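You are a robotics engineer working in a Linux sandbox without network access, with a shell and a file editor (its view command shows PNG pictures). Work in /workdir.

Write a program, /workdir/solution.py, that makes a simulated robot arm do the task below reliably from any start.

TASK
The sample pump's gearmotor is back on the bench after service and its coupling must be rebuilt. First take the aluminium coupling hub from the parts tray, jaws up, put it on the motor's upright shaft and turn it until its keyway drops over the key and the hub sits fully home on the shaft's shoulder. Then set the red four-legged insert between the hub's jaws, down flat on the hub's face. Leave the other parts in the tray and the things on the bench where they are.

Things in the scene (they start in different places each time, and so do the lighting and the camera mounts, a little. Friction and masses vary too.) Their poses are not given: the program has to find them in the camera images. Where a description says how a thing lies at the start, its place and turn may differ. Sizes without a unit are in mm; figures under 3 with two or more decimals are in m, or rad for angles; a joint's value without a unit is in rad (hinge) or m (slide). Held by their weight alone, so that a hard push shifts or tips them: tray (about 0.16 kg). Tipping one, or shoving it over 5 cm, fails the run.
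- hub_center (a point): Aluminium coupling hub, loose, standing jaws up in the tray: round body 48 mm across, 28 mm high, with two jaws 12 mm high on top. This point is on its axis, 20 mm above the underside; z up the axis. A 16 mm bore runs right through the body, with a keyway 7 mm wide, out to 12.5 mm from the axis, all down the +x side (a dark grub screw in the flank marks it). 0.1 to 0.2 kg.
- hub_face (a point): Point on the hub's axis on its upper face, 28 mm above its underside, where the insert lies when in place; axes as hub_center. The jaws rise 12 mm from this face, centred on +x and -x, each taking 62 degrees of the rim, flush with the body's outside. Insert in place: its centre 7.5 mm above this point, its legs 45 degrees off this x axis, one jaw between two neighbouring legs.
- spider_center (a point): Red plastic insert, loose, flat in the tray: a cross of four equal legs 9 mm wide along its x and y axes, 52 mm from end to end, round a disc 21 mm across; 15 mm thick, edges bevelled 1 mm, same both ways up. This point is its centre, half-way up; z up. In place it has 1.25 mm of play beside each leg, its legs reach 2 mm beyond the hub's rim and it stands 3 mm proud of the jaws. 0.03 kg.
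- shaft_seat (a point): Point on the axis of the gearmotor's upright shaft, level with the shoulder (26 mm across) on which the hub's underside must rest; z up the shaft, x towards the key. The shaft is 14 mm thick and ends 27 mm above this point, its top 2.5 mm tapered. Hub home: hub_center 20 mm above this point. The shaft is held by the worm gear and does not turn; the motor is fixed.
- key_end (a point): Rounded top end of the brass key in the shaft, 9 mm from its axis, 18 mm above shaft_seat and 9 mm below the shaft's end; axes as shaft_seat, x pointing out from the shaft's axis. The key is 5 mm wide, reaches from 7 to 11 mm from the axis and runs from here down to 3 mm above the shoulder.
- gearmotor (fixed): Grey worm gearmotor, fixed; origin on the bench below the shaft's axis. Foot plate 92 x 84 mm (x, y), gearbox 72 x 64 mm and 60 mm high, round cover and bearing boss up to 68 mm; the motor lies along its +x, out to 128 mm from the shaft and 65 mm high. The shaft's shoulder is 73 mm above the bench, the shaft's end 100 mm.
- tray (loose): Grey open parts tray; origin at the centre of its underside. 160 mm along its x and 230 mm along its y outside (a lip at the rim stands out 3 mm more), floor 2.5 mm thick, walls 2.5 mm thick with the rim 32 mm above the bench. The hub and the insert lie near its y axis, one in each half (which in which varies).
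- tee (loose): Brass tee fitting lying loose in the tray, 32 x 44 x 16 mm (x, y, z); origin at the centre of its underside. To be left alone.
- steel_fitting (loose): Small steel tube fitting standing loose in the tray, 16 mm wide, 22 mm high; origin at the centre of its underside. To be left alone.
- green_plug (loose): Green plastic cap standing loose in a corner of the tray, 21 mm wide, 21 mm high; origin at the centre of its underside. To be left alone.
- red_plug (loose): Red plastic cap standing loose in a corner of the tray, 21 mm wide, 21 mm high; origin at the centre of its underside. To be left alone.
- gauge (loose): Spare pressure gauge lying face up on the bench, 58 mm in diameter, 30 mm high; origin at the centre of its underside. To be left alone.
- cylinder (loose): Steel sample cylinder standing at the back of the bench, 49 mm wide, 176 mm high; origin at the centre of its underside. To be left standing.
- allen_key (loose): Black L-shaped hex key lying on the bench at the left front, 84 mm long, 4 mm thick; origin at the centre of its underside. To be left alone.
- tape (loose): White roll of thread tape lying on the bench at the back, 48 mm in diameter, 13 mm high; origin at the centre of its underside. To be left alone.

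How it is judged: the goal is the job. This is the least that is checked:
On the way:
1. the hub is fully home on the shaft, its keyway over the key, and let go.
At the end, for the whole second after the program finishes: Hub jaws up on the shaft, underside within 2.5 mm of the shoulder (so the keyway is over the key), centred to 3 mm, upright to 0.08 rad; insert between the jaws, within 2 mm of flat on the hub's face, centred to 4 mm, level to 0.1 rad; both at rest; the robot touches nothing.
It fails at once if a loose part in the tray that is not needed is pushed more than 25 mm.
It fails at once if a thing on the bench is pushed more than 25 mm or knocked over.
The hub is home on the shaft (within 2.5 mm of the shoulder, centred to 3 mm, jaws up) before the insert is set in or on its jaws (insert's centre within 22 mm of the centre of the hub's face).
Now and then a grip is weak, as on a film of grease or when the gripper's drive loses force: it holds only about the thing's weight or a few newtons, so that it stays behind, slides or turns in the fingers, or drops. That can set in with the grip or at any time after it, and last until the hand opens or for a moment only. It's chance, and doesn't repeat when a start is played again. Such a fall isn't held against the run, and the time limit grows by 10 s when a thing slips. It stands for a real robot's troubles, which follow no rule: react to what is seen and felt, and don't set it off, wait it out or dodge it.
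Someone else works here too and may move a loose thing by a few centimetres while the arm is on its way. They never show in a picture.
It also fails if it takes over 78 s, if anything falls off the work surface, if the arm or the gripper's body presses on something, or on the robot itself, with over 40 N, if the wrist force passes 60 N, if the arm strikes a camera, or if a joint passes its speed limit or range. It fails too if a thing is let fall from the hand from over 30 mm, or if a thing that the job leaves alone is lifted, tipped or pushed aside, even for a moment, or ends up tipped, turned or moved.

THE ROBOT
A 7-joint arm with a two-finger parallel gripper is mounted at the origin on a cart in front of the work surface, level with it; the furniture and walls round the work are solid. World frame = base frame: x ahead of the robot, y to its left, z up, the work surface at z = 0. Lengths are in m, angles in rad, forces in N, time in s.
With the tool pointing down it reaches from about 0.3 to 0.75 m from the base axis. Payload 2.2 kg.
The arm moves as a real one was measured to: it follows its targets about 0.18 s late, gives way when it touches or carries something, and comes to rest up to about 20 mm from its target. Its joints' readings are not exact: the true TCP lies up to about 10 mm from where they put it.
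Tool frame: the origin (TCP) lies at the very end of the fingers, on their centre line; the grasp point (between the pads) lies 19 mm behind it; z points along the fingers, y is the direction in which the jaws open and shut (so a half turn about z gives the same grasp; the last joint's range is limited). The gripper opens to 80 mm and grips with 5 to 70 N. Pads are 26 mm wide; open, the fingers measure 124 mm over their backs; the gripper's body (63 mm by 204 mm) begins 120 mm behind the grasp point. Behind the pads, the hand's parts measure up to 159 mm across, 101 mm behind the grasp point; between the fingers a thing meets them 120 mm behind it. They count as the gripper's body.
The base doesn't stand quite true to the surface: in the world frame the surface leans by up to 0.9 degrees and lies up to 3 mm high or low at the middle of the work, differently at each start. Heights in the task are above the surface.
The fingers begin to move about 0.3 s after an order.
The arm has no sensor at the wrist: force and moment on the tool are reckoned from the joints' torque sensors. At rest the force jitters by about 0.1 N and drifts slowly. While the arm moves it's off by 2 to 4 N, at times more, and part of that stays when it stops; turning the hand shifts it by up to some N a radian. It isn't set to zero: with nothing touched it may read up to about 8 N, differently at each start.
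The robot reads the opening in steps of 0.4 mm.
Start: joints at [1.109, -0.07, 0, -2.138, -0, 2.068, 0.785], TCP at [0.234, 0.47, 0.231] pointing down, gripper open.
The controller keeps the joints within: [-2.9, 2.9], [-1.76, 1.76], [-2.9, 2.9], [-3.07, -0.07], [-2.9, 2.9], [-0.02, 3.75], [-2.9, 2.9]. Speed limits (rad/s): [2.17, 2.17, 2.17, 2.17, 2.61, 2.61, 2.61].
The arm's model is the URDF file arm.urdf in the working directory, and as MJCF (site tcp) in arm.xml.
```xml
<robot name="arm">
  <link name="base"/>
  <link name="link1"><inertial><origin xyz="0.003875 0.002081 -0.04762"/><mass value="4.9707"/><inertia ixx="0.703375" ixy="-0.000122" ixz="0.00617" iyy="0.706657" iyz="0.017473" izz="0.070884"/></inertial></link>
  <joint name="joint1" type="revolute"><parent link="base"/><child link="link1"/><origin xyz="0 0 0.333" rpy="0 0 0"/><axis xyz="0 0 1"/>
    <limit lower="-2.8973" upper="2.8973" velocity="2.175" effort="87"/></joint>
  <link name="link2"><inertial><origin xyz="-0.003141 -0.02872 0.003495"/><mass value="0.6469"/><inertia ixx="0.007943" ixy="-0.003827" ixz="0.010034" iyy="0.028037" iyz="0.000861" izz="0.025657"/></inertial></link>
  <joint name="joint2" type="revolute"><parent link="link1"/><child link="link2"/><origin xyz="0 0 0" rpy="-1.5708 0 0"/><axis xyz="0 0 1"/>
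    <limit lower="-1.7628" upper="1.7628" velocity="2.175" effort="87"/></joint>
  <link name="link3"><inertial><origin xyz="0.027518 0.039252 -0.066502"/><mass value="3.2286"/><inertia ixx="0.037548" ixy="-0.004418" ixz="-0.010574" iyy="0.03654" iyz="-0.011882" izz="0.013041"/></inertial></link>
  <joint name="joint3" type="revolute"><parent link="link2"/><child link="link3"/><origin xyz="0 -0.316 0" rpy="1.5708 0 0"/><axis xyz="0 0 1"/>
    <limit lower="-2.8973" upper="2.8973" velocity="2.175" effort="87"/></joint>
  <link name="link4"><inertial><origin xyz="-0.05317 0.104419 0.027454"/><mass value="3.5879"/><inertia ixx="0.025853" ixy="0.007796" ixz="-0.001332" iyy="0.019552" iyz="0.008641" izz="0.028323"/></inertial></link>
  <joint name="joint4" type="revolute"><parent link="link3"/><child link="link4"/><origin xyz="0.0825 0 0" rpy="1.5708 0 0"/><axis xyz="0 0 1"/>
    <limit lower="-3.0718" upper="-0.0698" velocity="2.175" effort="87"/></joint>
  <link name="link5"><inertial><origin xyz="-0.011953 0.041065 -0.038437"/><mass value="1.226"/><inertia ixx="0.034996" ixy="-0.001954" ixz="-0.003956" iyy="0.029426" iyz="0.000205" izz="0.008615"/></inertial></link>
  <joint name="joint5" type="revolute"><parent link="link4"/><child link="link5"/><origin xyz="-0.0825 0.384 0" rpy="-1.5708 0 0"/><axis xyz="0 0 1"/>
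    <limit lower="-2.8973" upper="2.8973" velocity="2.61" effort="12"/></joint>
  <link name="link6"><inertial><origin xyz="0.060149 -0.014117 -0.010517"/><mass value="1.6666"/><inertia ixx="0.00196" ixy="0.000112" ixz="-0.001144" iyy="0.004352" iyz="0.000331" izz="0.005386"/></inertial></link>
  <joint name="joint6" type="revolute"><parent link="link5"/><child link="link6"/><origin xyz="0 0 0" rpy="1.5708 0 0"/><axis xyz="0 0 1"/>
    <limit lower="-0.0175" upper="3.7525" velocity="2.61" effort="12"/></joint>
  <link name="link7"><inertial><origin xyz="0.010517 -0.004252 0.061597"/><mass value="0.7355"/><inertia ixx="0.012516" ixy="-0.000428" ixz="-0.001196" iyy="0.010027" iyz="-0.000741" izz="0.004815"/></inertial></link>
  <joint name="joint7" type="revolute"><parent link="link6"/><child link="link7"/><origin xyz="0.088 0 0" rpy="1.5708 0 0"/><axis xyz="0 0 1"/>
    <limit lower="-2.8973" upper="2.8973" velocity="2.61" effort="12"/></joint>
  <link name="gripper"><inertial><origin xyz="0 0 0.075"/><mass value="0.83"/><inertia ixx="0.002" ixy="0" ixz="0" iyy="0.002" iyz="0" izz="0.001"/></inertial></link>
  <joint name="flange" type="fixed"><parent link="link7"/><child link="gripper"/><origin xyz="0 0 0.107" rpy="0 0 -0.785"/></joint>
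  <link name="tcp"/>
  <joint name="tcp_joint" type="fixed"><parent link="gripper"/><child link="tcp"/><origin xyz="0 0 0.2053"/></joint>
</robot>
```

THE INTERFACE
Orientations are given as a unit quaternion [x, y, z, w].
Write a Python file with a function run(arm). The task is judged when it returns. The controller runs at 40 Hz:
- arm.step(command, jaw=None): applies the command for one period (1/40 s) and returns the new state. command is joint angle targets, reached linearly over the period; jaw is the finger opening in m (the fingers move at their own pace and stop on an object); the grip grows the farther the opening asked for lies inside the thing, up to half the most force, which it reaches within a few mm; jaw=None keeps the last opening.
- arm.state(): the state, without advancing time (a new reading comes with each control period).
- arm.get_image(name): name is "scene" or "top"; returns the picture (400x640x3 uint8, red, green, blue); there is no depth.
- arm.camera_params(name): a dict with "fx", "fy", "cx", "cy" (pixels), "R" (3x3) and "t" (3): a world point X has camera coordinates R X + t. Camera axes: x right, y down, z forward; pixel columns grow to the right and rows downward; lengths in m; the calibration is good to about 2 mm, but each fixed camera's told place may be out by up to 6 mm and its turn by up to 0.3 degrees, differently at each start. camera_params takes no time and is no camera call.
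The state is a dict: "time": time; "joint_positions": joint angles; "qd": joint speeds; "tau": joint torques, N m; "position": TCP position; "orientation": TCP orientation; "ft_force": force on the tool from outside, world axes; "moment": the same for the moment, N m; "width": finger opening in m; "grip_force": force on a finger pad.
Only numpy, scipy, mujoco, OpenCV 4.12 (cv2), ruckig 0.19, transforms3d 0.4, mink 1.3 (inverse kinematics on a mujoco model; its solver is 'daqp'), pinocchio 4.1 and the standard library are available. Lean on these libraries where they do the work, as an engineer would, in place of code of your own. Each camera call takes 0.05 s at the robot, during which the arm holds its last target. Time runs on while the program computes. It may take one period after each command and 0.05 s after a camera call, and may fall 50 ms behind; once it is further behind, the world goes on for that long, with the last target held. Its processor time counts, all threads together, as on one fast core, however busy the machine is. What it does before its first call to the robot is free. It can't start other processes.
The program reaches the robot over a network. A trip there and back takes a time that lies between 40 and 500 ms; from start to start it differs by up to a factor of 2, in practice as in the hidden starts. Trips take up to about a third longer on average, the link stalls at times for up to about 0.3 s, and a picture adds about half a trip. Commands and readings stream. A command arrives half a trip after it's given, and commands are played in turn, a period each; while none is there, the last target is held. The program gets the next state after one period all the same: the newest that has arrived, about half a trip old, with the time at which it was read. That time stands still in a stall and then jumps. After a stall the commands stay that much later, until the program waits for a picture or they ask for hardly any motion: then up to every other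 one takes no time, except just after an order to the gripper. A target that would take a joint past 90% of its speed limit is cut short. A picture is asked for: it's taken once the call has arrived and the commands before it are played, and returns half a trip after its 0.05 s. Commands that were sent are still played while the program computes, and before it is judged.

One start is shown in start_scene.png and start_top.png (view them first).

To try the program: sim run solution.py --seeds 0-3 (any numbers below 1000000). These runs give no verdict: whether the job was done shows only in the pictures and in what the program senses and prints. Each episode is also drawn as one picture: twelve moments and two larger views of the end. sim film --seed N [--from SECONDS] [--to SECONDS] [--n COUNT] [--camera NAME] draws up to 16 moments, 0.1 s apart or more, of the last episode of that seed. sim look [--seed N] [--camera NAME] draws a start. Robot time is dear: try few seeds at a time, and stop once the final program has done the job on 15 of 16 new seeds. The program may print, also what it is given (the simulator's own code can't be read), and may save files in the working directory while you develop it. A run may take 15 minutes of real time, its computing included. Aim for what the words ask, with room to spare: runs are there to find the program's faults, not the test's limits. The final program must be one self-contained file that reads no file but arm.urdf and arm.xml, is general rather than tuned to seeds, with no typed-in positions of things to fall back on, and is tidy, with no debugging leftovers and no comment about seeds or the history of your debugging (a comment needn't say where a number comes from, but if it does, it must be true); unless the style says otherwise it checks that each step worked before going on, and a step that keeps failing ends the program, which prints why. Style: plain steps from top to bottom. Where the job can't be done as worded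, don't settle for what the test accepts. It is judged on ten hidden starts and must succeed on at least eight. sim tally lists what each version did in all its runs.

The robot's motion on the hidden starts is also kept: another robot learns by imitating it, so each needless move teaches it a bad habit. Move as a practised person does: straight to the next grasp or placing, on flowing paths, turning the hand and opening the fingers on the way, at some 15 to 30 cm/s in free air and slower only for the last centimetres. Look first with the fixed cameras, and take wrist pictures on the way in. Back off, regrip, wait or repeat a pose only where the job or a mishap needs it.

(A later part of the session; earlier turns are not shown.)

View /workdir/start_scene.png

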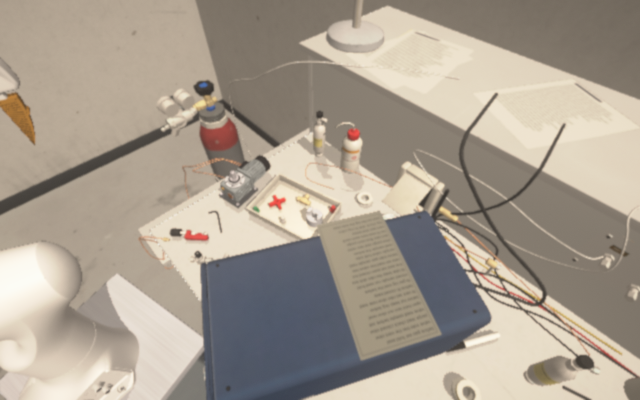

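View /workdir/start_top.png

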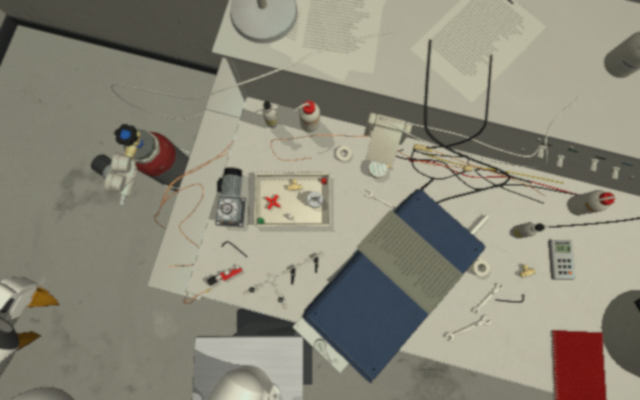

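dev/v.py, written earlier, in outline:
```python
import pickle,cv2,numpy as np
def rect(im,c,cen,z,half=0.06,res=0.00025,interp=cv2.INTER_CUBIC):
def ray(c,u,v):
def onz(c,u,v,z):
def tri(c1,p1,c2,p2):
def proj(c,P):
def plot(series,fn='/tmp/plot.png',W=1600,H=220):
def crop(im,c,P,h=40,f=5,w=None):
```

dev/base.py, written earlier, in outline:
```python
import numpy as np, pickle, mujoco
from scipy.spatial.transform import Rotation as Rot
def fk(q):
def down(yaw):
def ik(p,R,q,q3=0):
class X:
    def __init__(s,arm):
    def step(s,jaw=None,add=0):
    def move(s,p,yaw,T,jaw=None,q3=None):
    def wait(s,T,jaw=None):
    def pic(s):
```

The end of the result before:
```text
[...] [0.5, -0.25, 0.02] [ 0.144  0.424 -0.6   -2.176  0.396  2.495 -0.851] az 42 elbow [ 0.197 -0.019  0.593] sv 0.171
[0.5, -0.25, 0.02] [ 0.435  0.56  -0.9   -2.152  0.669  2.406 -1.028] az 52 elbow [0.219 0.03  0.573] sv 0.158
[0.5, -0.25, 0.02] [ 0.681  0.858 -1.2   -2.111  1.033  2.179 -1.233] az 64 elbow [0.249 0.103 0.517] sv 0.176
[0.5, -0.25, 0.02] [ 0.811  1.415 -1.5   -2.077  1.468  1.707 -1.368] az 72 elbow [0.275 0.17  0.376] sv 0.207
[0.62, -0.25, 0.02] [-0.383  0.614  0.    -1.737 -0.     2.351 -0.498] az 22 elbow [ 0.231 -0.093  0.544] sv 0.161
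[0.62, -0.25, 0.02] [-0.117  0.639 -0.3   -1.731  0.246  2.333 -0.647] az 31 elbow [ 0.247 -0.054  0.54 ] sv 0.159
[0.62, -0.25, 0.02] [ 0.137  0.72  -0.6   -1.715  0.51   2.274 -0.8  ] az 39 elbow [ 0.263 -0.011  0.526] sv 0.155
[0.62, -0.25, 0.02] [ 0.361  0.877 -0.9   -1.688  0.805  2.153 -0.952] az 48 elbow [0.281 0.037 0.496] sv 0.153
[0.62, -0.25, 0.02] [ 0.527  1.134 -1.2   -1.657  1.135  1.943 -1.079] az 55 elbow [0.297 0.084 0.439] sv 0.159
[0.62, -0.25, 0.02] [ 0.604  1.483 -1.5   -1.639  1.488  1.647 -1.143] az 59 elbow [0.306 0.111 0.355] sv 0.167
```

```bash
cd /workdir; for s in $(seq 24 47); do for c in scene top; do f=$(sim look --seed $s --camera $c | awk '{print $2}'); mv $f looks/${s}_$c.png; done; done
cd dev; cat > reg.py <<'E'
# approximate camera poses for the look pictures (development only): rotate a reference camera to match the picture
from v import *
from scipy.optimize import least_squares
from scipy.spatial.transform import Rotation as Rot
import glob
d=pickle.load(open('../data/g1.pkl','rb')); sift=cv2.SIFT_create(contrastThreshold=.01)
def feats(im):
    g=cv2.resize(cv2.cvtColor(im,cv2.COLOR_RGB2GRAY),None,fx=2,fy=2,interpolation=cv2.INTER_CUBIC); k,e=sift.detectAndCompute(g,None); return (np.array([p.pt for p in k])+.5)/2-.5,e
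ref={n:feats(d['im'][n][0]) for n in('scene','top')}
out={}
for s in range(len(glob.glob('../looks/*_top.png'))):
    o={'im':{},'cam':{}}
    for n in ref:
        im=cv2.imread(f'../looks/{s}_{n}.png')[...,::-1].copy(); p,e=feats(im); c=d['cam'][n]
        m=[a for a,b in cv2.BFMatcher().knnMatch(ref[n][1],e,k=2) if a.distance<.8*b.distance]
        A=ref[n][0][[a.queryIdx for a in m]];B=p[[a.trainIdx for a in m]]
        H,k=cv2.findHomography(A,B,cv2.RANSAC,2.5);A=A[k[:,0]>0];B=B[k[:,0]>0]
        P=np.array([onz(c,*a,0.03) for a in A]);C=-c['R'].T@c['t']
        def cam(x):
            R=Rot.from_rotvec(x[:3]).as_matrix()@c['R']; return dict(c,R=R,t=-R@C)
        w=1/(1+(np.linalg.norm(A-[280,200],axis=1)/120)**2)
        r=least_squares(lambda x:((proj(cam(x),P)-B)*w[:,None]).ravel(),np.zeros(3),loss='soft_l1')
        o['im'][n]=im;o['cam'][n]=cam(r.x)
    if s<4: o['cam']=pickle.load(open(f'../data/g{[1,0,2,3][s]}.pkl','rb'))['cam']
    out[s]=o
pickle.dump(out,open('../data/looks.pkl','wb'))
E
python reg.py
cat > h0.py <<'E'
from v import *
L=pickle.load(open('../data/looks.pkl','rb'))
T=[]
for s in range(24,48):
    o=L[s];T.append(rect(o['im']['top'],o['cam']['top'],(.57,-.1),.02,.22,.0013)[...,::-1])
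grid(T,6)
E
python h0.py
```

View /tmp/a.png

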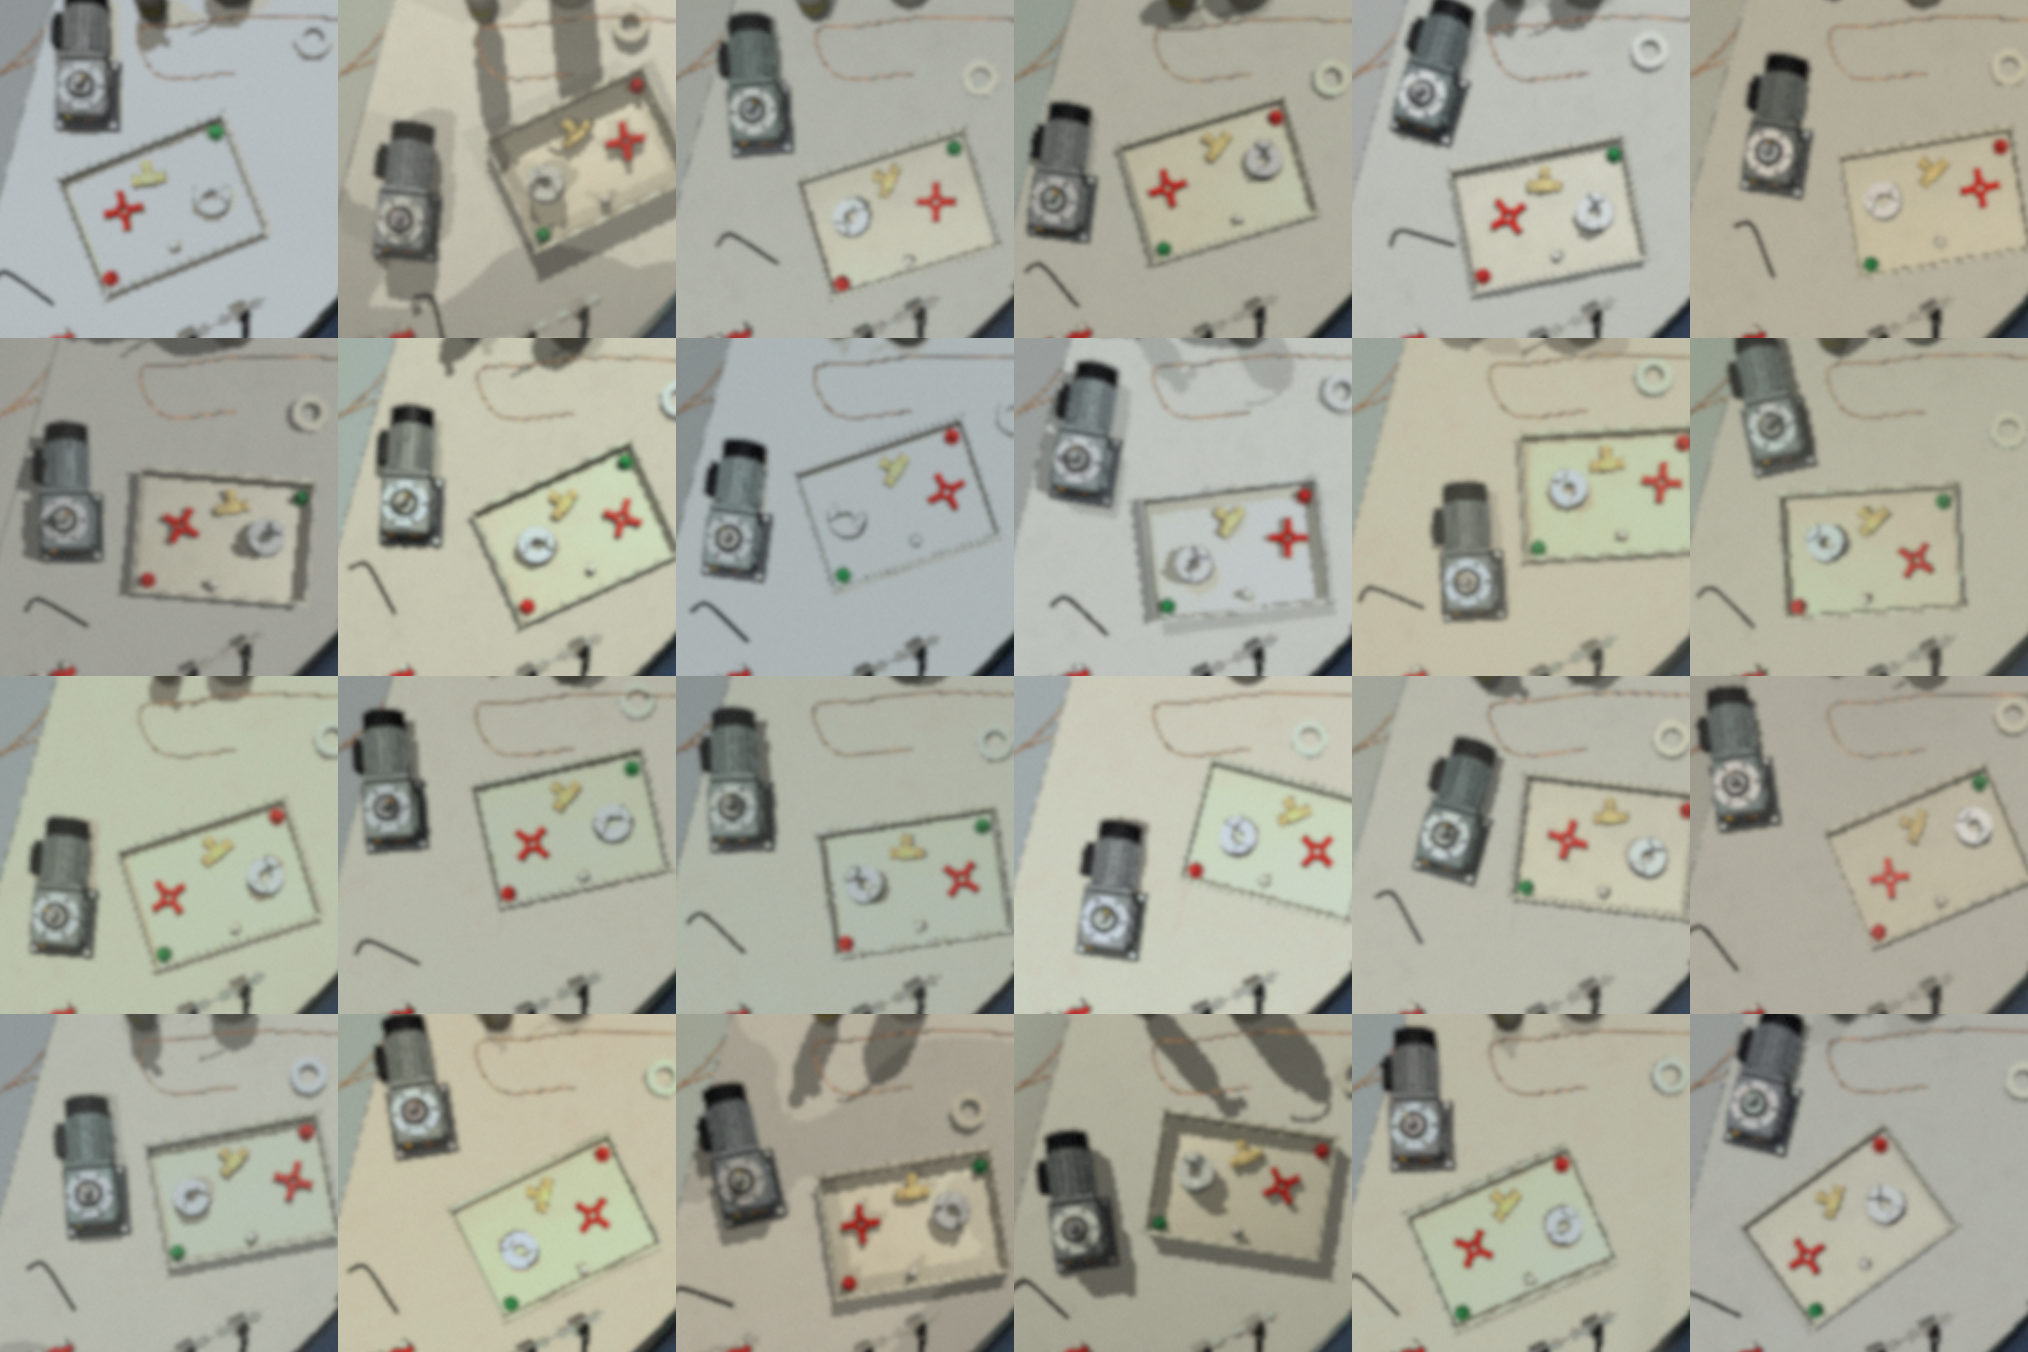

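```bash
cd /workdir/dev; cat > id2.py <<'E'
from v import *; from base import *
import sys
from scipy.optimize import least_squares
np.set_printoptions(precision=3,suppress=True,linewidth=150)
def load(n):
    d=pickle.load(open(f'../data/{n}.pkl','rb'));L=d['log'];g=lambda k:np.array([l[k] for l in L])
    return g('time'),g('joint_positions'),g('qd'),g('qc')
t,q,qd,qc=load('e1')
Js=[];Ms=[];Cs=[]
M.opt.gravity[:]=0
for a,b in zip(q,qd):
    p,R,J=fk(a);D.qvel[:]=b;mujoco.mj_forward(M,D);m=np.zeros((7,7));
    try: mujoco.mj_fullM(M,m,D.qM)
    except Exception: mujoco.mj_fullM(M,D,m)
    Js.append(J);Ms.append(m);Cs.append(D.qfrc_bias.copy())
Js,Ms,Cs=map(np.array,(Js,Ms,Cs))
qdd=np.gradient(qd,.025,axis=0)
ok=np.convolve(np.abs(np.diff(t,prepend=t[0])-.025)>1e-3,np.ones(13),'same')==0
inert=np.einsum('nij,nj->ni',Ms,qdd)+Cs
mv=(np.abs(qd)>.008)&ok[:,None]
def res(x,lever):
    Kq,Kd,f,b=x[:7],x[7:14],x[14:21],x[21:28];kx,kr,dx,dr,dl,m=x[28:34]
    n=np.arange(len(t)); c=np.stack([np.interp(n-dl/.025,n,qc[:,j]) for j in range(7)],1)
    J=Js.copy(); J[:,:3]+=np.cross(J[:,3:].transpose(0,2,1),[0,0,lever]).transpose(0,2,1)
    e=c-q; w=np.einsum('nij,nj->ni',J,e)*np.r_[[kx]*3,[kr]*3]-np.einsum('nij,nj->ni',J,qd)*np.r_[[dx]*3,[dr]*3]
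    tau=Kq*e-Kd*qd+np.einsum('nij,ni->nj',J,w)-f*np.sign(qd)+b-m*Js[:,2]
    return (tau-inert)[mv]
x0=np.r_[40,30,50,25,35,25,10,4,6,5,5,3,2,1,[1.]*7,[0.]*7,400,15,37,2,.08,0]
for lever in (0,.1,.2053,.31):
  for free in (np.r_[14:34],np.r_[0:34]):
    def F(y):
        x=x0.copy();x[free]=y;return np.r_[res(x,lever),(x-x0)[:14]/x0[:14]*1,(x-x0)[14:28]*.1]
    r=least_squares(F,x0[free],loss='soft_l1',f_scale=.2);x=x0.copy();x[free]=r.x
    print(lever,np.median(abs(r.fun)).round(3),r.cost.round(2),x[:7],x[7:14],'\n  ',x[14:21],x[21:28],x[28:])
E
python id2.py
```

```text
0 0.148 42.3 [40. 30. 50. 25. 35. 25. 10.] [4. 6. 5. 5. 3. 2. 1.] 
   [0.676 0.533 0.235 1.164 1.    1.007 0.493] [ 0.32   1.393 -0.21  -1.291  0.     0.226  0.009] [273.268  11.373  30.331   1.8     0.092  -0.139]
0 0.074 18.53 [ 75.81   49.44  117.882  -1.059  35.     40.922   3.043] [9.773 8.193 5.071 1.298 3.    4.264 0.294] 
   [0.805 1.016 0.728 0.476 1.    1.03  0.24 ] [ 0.458  1.461 -0.089 -0.998  0.     0.214  0.004] [226.656   8.506  19.674   1.265   0.093  -0.245]
0.1 0.098 22.3 [40. 30. 50. 25. 35. 25. 10.] [4. 6. 5. 5. 3. 2. 1.] 
   [0.772 0.785 0.549 1.213 1.    0.892 0.591] [ 0.356  0.68  -0.013 -0.667 -0.     0.298  0.003] [360.461  18.687  32.687   2.461   0.107   1.535]
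0.1 0.058 10.43 [55.433 40.841 71.615  9.549 35.    40.417  5.577] [6.361 6.84  5.056 3.17  3.    3.71  0.565] 
   [0.803 1.073 0.669 0.771 1.    0.973 0.375] [ 0.414  1.024  0.005 -0.707 -0.     0.263  0.003] [330.949  13.032  29.349   1.741   0.105   0.939]
0.2053 0.039 4.78 [40. 30. 50. 25. 35. 25. 10.] [4. 6. 5. 5. 3. 2. 1.] 
   [0.824 1.144 0.617 1.048 1.    0.602 0.562] [ 0.399 -0.032  0.055  0.074 -0.     0.228  0.003] [412.024  17.859  35.755   2.235   0.112   3.043]
0.2053 0.034 4.01 [35.98  27.84  50.704 23.279 35.    24.64   6.314] [3.669 5.437 5.005 5.061 3.    2.068 0.647] 
   [0.779 1.128 0.531 0.967 1.    0.579 0.442] [ 0.367  0.328  0.004 -0.191  0.     0.177  0.   ] [402.646  15.865  37.093   2.028   0.108   2.339]
0.31 0.091 16.11 [40. 30. 50. 25. 35. 25. 10.] [4. 6. 5. 5. 3. 2. 1.] 
   [0.734 1.307 0.287 0.72  1.    0.385 0.454] [ 0.385 -0.478 -0.107  0.551 -0.     0.112  0.009] [341.123  10.088  35.64    1.481   0.1     3.427]
0.31 0.062 10.87 [32.778 18.067 46.358 32.619 35.    -0.742  4.101] [ 2.956  4.464  4.981  6.002  3.    -0.394  0.427] 
   [0.764 1.158 0.31  0.943 1.    0.06  0.366] [ 0.364 -0.228 -0.086  0.244 -0.    -0.006 -0.001] [390.572  14.187  39.691   1.873   0.103   3.124]
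```

```bash
cd /workdir/dev; cat > fake.py <<'E'
# offline stand-in for the arm (identified from logs), for controller design only
import numpy as np, mujoco
from scipy.spatial.transform import Rotation as Rot
class Fake:
    def __init__(s,fs=1.,delay=.11,load=3.,bias=(.4,0,0,0,0,.23,0),seed=0,floor=None):
        s.m=mujoco.MjModel.from_xml_path('/workdir/arm.xml');s.m.opt.gravity[:]=0;s.m.opt.timestep=.0025;s.d=mujoco.MjData(s.m)
        s.m.dof_frictionloss[:]=np.array([.82,1.14,.6,1.05,.8,.6,.56])*fs; s.m.dof_solimp[:,:2]=.9999; s.m.dof_solref[:,0]=.005
        s.m.dof_damping[:]=[4,6,5,5,3,2,1]
        s.d.qpos[:]=[1.109,-.0654,0,-2.138,0,2.068,.785];s.hist=[(0,s.d.qpos.copy())];s.delay=delay;s.load=load;s.bias=np.array(bias);s.rng=np.random.default_rng(seed);s.floor=floor;s.F=np.zeros(3)
        mujoco.mj_forward(s.m,s.d); s.J=np.zeros((6,7))
    def state(s):
        d=s.d;return dict(time=d.time,joint_positions=d.qpos+s.rng.normal(0,3e-5,7),qd=d.qvel+s.rng.normal(0,1e-3,7),position=d.site_xpos[0].copy(),orientation=Rot.from_matrix(d.site_xmat[0].reshape(3,3)).as_quat(),ft_force=s.F.copy(),moment=np.zeros(3),width=.08,grip_force=0.)
    def step(s,q,jaw=None):
        d=s.d;s.hist.append((d.time+s.delay,np.array(q)));s.hist=s.hist[-12:];T=np.array([h[0] for h in s.hist]);Q=np.array([h[1] for h in s.hist])
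        for k in range(10):
            i=np.interp(d.time-.025,T,np.arange(len(T)));a=int(i);c=Q[a]+(i-a)*(Q[min(a+1,len(T)-1)]-Q[a])
            J=s.J;mujoco.mj_jac(s.m,d,J[:3],J[3:],d.xpos[8],8);e=c-d.qpos
            tau=np.array([40,30,50,25,35,25,10])*e+J.T@((J@e)*[400,400,400,15,15,15]-(J@d.qvel)*[37,37,37,2,2,2])+s.bias-s.load*J[2]
            s.F[:]=0
            if s.floor is not None and d.site_xpos[0,2]<s.floor:
                s.F[2]=max(0,2e4*(s.floor-d.site_xpos[0,2])-200*J[2]@d.qvel);tau+=J[2]*s.F[2]
            d.qfrc_applied[:]=tau;mujoco.mj_step(s.m,d)
        return s.state()
    def camera_params(s,n): return {}
    def get_image(s,n):
        for k in range(4): s.step(s.hist[-1][1])
E
cat > ctl.py <<'E'
import numpy as np, mujoco, pickle
from collections import deque
from scipy.spatial.transform import Rotation as Rot
DT=1/40
MODEL=mujoco.MjModel.from_xml_path('/workdir/arm.xml'); DATA=mujoco.MjData(MODEL)
KQ=np.diag([40.,30,50,25,35,25,10]); DQ=np.diag([4.,6,5,5,3,2,1])
KX=np.diag([400.]*3+[15.]*3); DX=np.diag([37.]*3+[2.]*3)
FRICTION=np.array([.8,1.12,.58,1.03,.7,.58,.53]); BIAS=np.array([-.38,0,0,0,0,-.22,0])
P=dict(ki=3.,kp=.5,comp=.85,eps=.0015,lag=5,vs=.01,sm=.5)
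def kin(q,body=None):
    DATA.qpos[:]=q; mujoco.mj_kinematics(MODEL,DATA); mujoco.mj_comPos(MODEL,DATA)
    J=np.zeros((6,7)); mujoco.mj_jac(MODEL,DATA,J[:3],J[3:],DATA.site_xpos[0] if body is None else DATA.xpos[8],8)
    return DATA.site_xpos[0].copy(),DATA.site_xmat[0].reshape(3,3).copy(),J
def hand(yaw,lean=0):
    c,s=np.cos(yaw),np.sin(yaw); return Rot.from_rotvec([-lean,0,0]).as_matrix()@np.array([[c,s,0],[s,-c,0],[0,0,-1.]])
def ik(p,R,q,q3=0):
    q=q.copy()
    for _ in range(20):
        p0,R0,J=kin(q); e=np.r_[p-p0,Rot.from_matrix(R@R0.T).as_rotvec(),q3-q[2]]
        q+=np.linalg.solve(np.vstack([J,np.eye(7)[2]]),e)
        if abs(e).max()<1e-4: break
    return q
class X:
    def __init__(s,arm):
        s.arm=arm; s.st=arm.state(); s.q=s.st['joint_positions'].copy(); p,R,_=kin(s.q); s.x=np.r_[p,np.arctan2(R[1,0],R[0,0]),0,0]
        s.past=deque([s.q]*8,8); s.trim=np.zeros(7); s.fr=np.zeros(7); s.v=np.zeros(7); s.load=3.;s.press=None
        s.log=[]; s.pics=[]; s.cam={n:arm.camera_params(n) for n in('scene','top')}; s.tag=''
    def step(s,jaw=None):
        q=ik(s.x[:3],hand(*s.x[3:5]),s.q,s.x[5]); v=(q-s.q)/DT; a=(v-s.v)/DT; s.q,s.v=q,v; s.past.append(q)
        J=kin(q,1)[2]; K=KQ+J.T@KX@J; D=DQ+J.T@DX@J
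        mujoco.mj_crb(MODEL,DATA) if not hasattr(mujoco,'mj_makeM') else mujoco.mj_makeM(MODEL,DATA)
        Ma=np.zeros(7); mujoco.mj_mulM(MODEL,DATA,Ma,np.clip(a,-6,6))
        e=np.clip(s.past[-P['lag']]-s.st['joint_positions'],-.03,.03)
        calm=1/(1+(np.linalg.norm(J[:3]@(q-s.past[0]))/(7*DT)/.1)**2)
        e=e*calm
        s.trim+=P['ki']*DT*K@e
        s.fr+=P['sm']*(P['comp']*FRICTION*np.tanh(v/P['vs']+e/P['eps'])-s.fr)
        tau=D@v+Ma+s.fr+s.trim+BIAS+s.load*J[2]+P['kp']*K@e
        qc=q+np.linalg.solve(K,tau)
        s.st=s.arm.step(qc,jaw); s.log.append(dict(s.st,qc=qc,qr=s.past[-P['lag']+1],pc=kin(s.past[-P['lag']+1])[0],tag=s.tag))
    def move(s,x,T,jaw=None):
        x0=s.x.copy(); x=np.r_[x,x0[len(x):]]; n=int(T*40)
        for i in range(1,n+1):
            u=i/n; u=u**3*(10-15*u+6*u*u); s.x=x0+u*(x-x0); s.step(jaw)
    def wait(s,T,jaw=None):
        for i in range(int(T*40)): s.step(jaw)
    def pic(s):
        s.pics.append(dict(scene=s.arm.get_image('scene'),top=s.arm.get_image('top'),st=s.arm.state()))
    def save(s,n): pickle.dump(dict(log=s.log,pics=s.pics,cam=s.cam),open(f'/workdir/data/{n}.pkl','wb'))
E
cat > t1.py <<'E'
from ctl import *; from fake import Fake; from v import plot
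import sys
def trial(**k):
    x=X(Fake(**k)); E=[]
    def rec():
        E.append(np.r_[1e3*(x.st['position']-x.log[-1]['pc']),1e3*Rot.from_matrix(kin(x.st['joint_positions'])[1]@kin(x.log[-1]['qr'])[1].T).magnitude()/5])
    x.move([.55,.05,.16,.9],2.5);x.wait(.2);rec()
    x.move([.535,-.2,.1,1.2],1.4);x.wait(.2);rec()
    x.move([.53,-.25,.02],1.);x.wait(.2);rec()
    x.move([.53,-.25,.12],.7);x.move([.61,.03,.14,.5],1.6);x.wait(.2);rec()
    x.move([.607,.034,.11,.55],.8);rec();x.move([.607,.034,.09],.8);rec()
    for d in ([.002,0,0],[0,.002,0],[-.003,0,0],[0,-.003,0]):
        x.move(x.x[:3]+d,.4);x.wait(.15);rec()
    x.wait(1);rec()
    return x,np.array(E)
cases=[dict(),dict(fs=.75,delay=.09,load=4.5),dict(fs=1.25,delay=.13,load=1.5),dict(bias=[0]*7,load=0,delay=.13)]
if __name__=='__main__':
  base=dict(P)
  for ch in [{},dict(ki=1.5),dict(ki=5),dict(kp=0),dict(kp=1),dict(comp=.7),dict(comp=1),dict(eps=.0007),dict(eps=.003),dict(eps=.006),dict(lag=6),dict(lag=4),dict(vs=.03),dict(vs=.004),dict(sm=1),dict(sm=.3)]:
    P.update(base);P.update(ch);print(ch,[np.sqrt((trial(**c)[1]**2).mean(0)).round(1).tolist() for c in cases])
  P.update(base);S=[]
  for c in cases:
    x,E=trial(**c);g=lambda k:np.array([l[k] for l in x.log]);S.append((str(c),g('time'),np.clip(1e3*(g('position')-g('pc')),-6,6)))
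  plot(S)
E
time python t1.py
```

View /tmp/plot.png

```text
{} [[0.6, 1.4, 1.5, 0.7], [0.5, 0.4, 0.9, 0.3], [1.3, 2.4, 1.7, 0.8], [0.8, 2.1, 2.0, 0.8]]
{'ki': 1.5} [[0.5, 1.2, 1.1, 0.5], [0.3, 0.5, 0.7, 0.2], [1.3, 1.9, 1.2, 0.7], [0.6, 1.9, 1.4, 0.5]]
{'ki': 5} [[0.8, 1.4, 2.3, 0.9], [0.4, 0.6, 1.6, 0.3], [2.1, 2.6, 2.6, 1.4], [1.3, 2.5, 3.4, 1.2]]
{'kp': 0} [[0.7, 1.8, 1.2, 0.6], [0.3, 0.7, 1.0, 0.4], [1.7, 2.8, 1.8, 1.4], [0.6, 2.7, 1.6, 0.7]]
{'kp': 1} [[0.8, 1.0, 1.7, 0.7], [0.4, 0.6, 1.2, 0.3], [1.0, 1.9, 2.9, 0.9], [0.9, 1.9, 3.7, 1.0]]
{'comp': 0.7} [[0.9, 1.5, 1.3, 0.7], [0.3, 0.6, 1.0, 0.4], [1.3, 2.5, 1.6, 0.8], [0.9, 2.3, 1.7, 0.7]]
{'comp': 1} [[0.5, 1.2, 1.6, 0.6], [0.9, 0.5, 1.1, 0.6], [1.0, 2.3, 1.8, 0.7], [0.9, 2.1, 2.0, 0.8]]
{'eps': 0.0007} [[0.5, 1.3, 1.5, 0.7], [0.4, 0.4, 0.8, 0.2], [1.3, 2.3, 1.6, 0.8], [0.7, 2.0, 2.1, 0.9]]
{'eps': 0.003} [[0.8, 1.5, 1.6, 0.8], [0.4, 0.5, 1.0, 0.4], [1.3, 2.6, 1.7, 0.8], [1.1, 2.2, 1.9, 0.9]]
{'eps': 0.006} [[0.7, 1.6, 1.6, 0.7], [0.5, 0.5, 1.1, 0.6], [1.4, 2.6, 1.8, 0.8], [1.2, 2.0, 2.0, 1.0]]
{'lag': 6} [[0.5, 0.7, 0.9, 0.5], [0.3, 0.6, 0.5, 0.2], [1.1, 1.5, 1.1, 0.7], [0.6, 1.4, 1.3, 0.6]]
{'lag': 4} [[0.8, 2.0, 2.2, 0.9], [0.4, 0.8, 1.5, 0.3], [1.5, 3.1, 2.3, 0.9], [1.0, 2.9, 2.6, 1.0]]
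{'vs': 0.03} [[0.6, 1.3, 1.8, 0.7], [0.3, 0.4, 1.0, 0.3], [1.4, 2.4, 1.7, 0.9], [0.7, 2.1, 2.2, 0.9]]
{'vs': 0.004} [[0.6, 1.5, 1.5, 0.7], [0.3, 0.6, 0.9, 0.3], [1.2, 2.5, 1.7, 0.7], [0.9, 2.1, 1.8, 0.8]]
{'sm': 1} [[0.6, 1.2, 1.4, 0.7], [0.3, 0.4, 0.7, 0.2], [1.1, 2.3, 1.6, 0.7], [0.7, 2.0, 1.9, 0.9]]
{'sm': 0.3} [[0.7, 1.6, 1.6, 0.7], [0.3, 0.8, 1.3, 0.4], [1.3, 2.6, 1.7, 0.8], [0.9, 2.3, 2.0, 0.8]]

real	0m15.366s
user	0m15.908s
sys	0m0.056s
```

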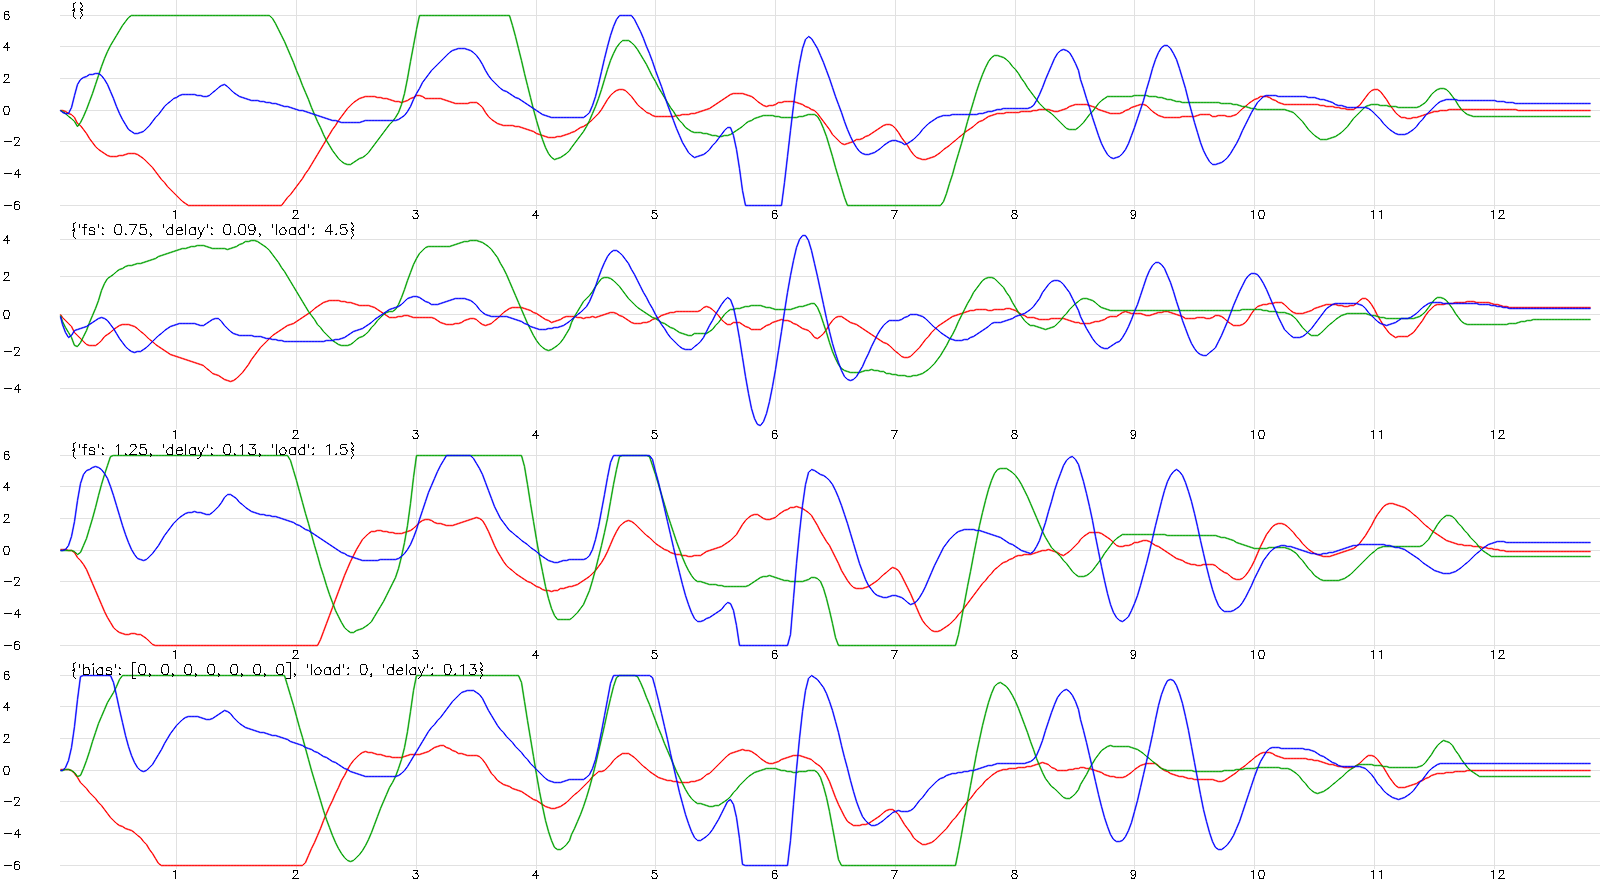

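```bash
cd /workdir/dev; sed -i 's/np.interp(d.time-.025,T/np.interp(d.time-.025+.00125,T/; s/s.hist.append((d.time+s.delay,/s.hist.append((d.time+s.delay,/' fake.py
python - <<'E'
s=open('ctl.py').read()
s=s.replace("deque([s.q]*8,8)","deque([s.q]*10,10)").replace("lag=5","lag=7,ki=2.,pr=.05").replace("dict(ki=3.,","dict(")
s=s.replace("""        e=np.clip(s.past[-P['lag']]-s.st['joint_positions'],-.03,.03)
""","""        e=s.past[-P['lag']]-s.st['joint_positions']; u=(s.past[-P['lag']+1]-s.past[-P['lag']-1])/(2*DT)
        e=e-u*np.clip(u@K@e/(u@K@u+1e-9),-P['pr'],P['pr'])
        e=np.clip(e,-.03,.03)
""").replace("(7*DT)/.1)","(9*DT)/.15)")
open('ctl.py','w').write(s)
s=open('t1.py').read()
s=s.replace("dict(ki=1.5),dict(ki=5)","dict(ki=1),dict(ki=3.5),dict(pr=0),dict(pr=.025)").replace("dict(lag=4)","dict(lag=8)")
open('t1.py','w').write(s)
E
python t1.py
```

View /tmp/plot.png

```text
{} [[0.8, 0.8, 0.3, 0.4], [0.2, 0.6, 0.7, 0.3], [1.5, 1.6, 0.7, 1.0], [0.8, 0.7, 0.4, 0.5]]
{'ki': 1} [[0.7, 0.8, 0.3, 0.4], [0.2, 0.6, 0.8, 0.3], [1.3, 1.6, 0.9, 1.0], [0.7, 0.7, 0.7, 0.5]]
{'ki': 3.5} [[0.9, 0.9, 0.4, 0.5], [0.3, 0.7, 0.6, 0.3], [1.6, 1.7, 0.9, 0.9], [0.8, 0.9, 0.4, 0.5]]
{'pr': 0} [[0.7, 1.0, 0.4, 0.6], [0.5, 1.4, 0.8, 0.4], [1.2, 0.9, 0.6, 0.6], [0.6, 0.6, 0.7, 0.4]]
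{'pr': 0.025} [[0.8, 0.8, 0.3, 0.4], [0.4, 0.7, 0.5, 0.3], [1.4, 1.1, 0.5, 0.9], [0.7, 0.7, 0.4, 0.4]]
{'kp': 0} [[0.9, 0.7, 0.4, 0.6], [0.3, 0.5, 0.7, 0.3], [1.7, 1.7, 0.5, 1.4], [0.9, 0.8, 0.5, 0.6]]
{'kp': 1} [[0.6, 0.8, 0.4, 0.5], [0.3, 0.6, 0.8, 0.3], [1.3, 1.5, 0.8, 0.7], [0.6, 0.8, 0.4, 0.4]]
{'comp': 0.7} [[1.2, 1.3, 0.5, 0.7], [0.3, 0.3, 0.4, 0.4], [1.5, 1.8, 0.9, 1.2], [1.3, 1.2, 0.6, 0.8]]
{'comp': 1} [[0.2, 0.5, 0.4, 0.3], [0.8, 0.3, 1.0, 0.4], [1.1, 1.3, 0.5, 0.7], [0.2, 0.5, 0.3, 0.3]]
{'eps': 0.0007} [[0.7, 0.9, 0.3, 0.4], [0.3, 0.5, 0.7, 0.2], [1.3, 1.7, 0.9, 0.9], [0.8, 0.8, 0.4, 0.5]]
{'eps': 0.003} [[0.9, 0.7, 0.4, 0.6], [0.3, 0.6, 0.9, 0.4], [1.5, 1.6, 0.8, 1.0], [0.8, 0.7, 0.4, 0.6]]
{'eps': 0.006} [[0.9, 0.7, 0.4, 0.6], [0.4, 0.6, 0.9, 0.4], [1.9, 1.6, 0.8, 1.1], [0.9, 0.9, 0.5, 0.7]]
{'lag': 6} [[0.8, 0.8, 0.4, 0.5], [0.2, 0.6, 0.7, 0.3], [1.3, 1.0, 0.6, 0.9], [0.7, 0.7, 0.4, 0.5]]
{'lag': 8} [[0.9, 0.8, 0.4, 0.4], [0.3, 0.6, 0.6, 0.2], [1.4, 1.8, 0.6, 1.0], [0.9, 0.7, 0.4, 0.4]]
{'vs': 0.03} [[0.9, 1.1, 0.7, 0.5], [0.3, 0.5, 0.6, 0.3], [1.5, 1.9, 1.1, 0.9], [0.9, 1.1, 0.7, 0.5]]
{'vs': 0.004} [[0.7, 0.7, 0.3, 0.6], [0.3, 0.6, 0.7, 0.3], [1.4, 1.5, 0.8, 1.0], [0.7, 0.6, 0.4, 0.6]]
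{'sm': 1} [[0.8, 0.9, 0.3, 0.4], [0.3, 0.5, 0.7, 0.3], [1.5, 1.6, 0.8, 1.0], [0.8, 0.7, 0.4, 0.5]]
{'sm': 0.3} [[0.9, 0.8, 0.5, 0.4], [0.4, 0.6, 0.8, 0.3], [1.5, 1.7, 0.8, 1.0], [0.9, 0.8, 0.5, 0.5]]
```

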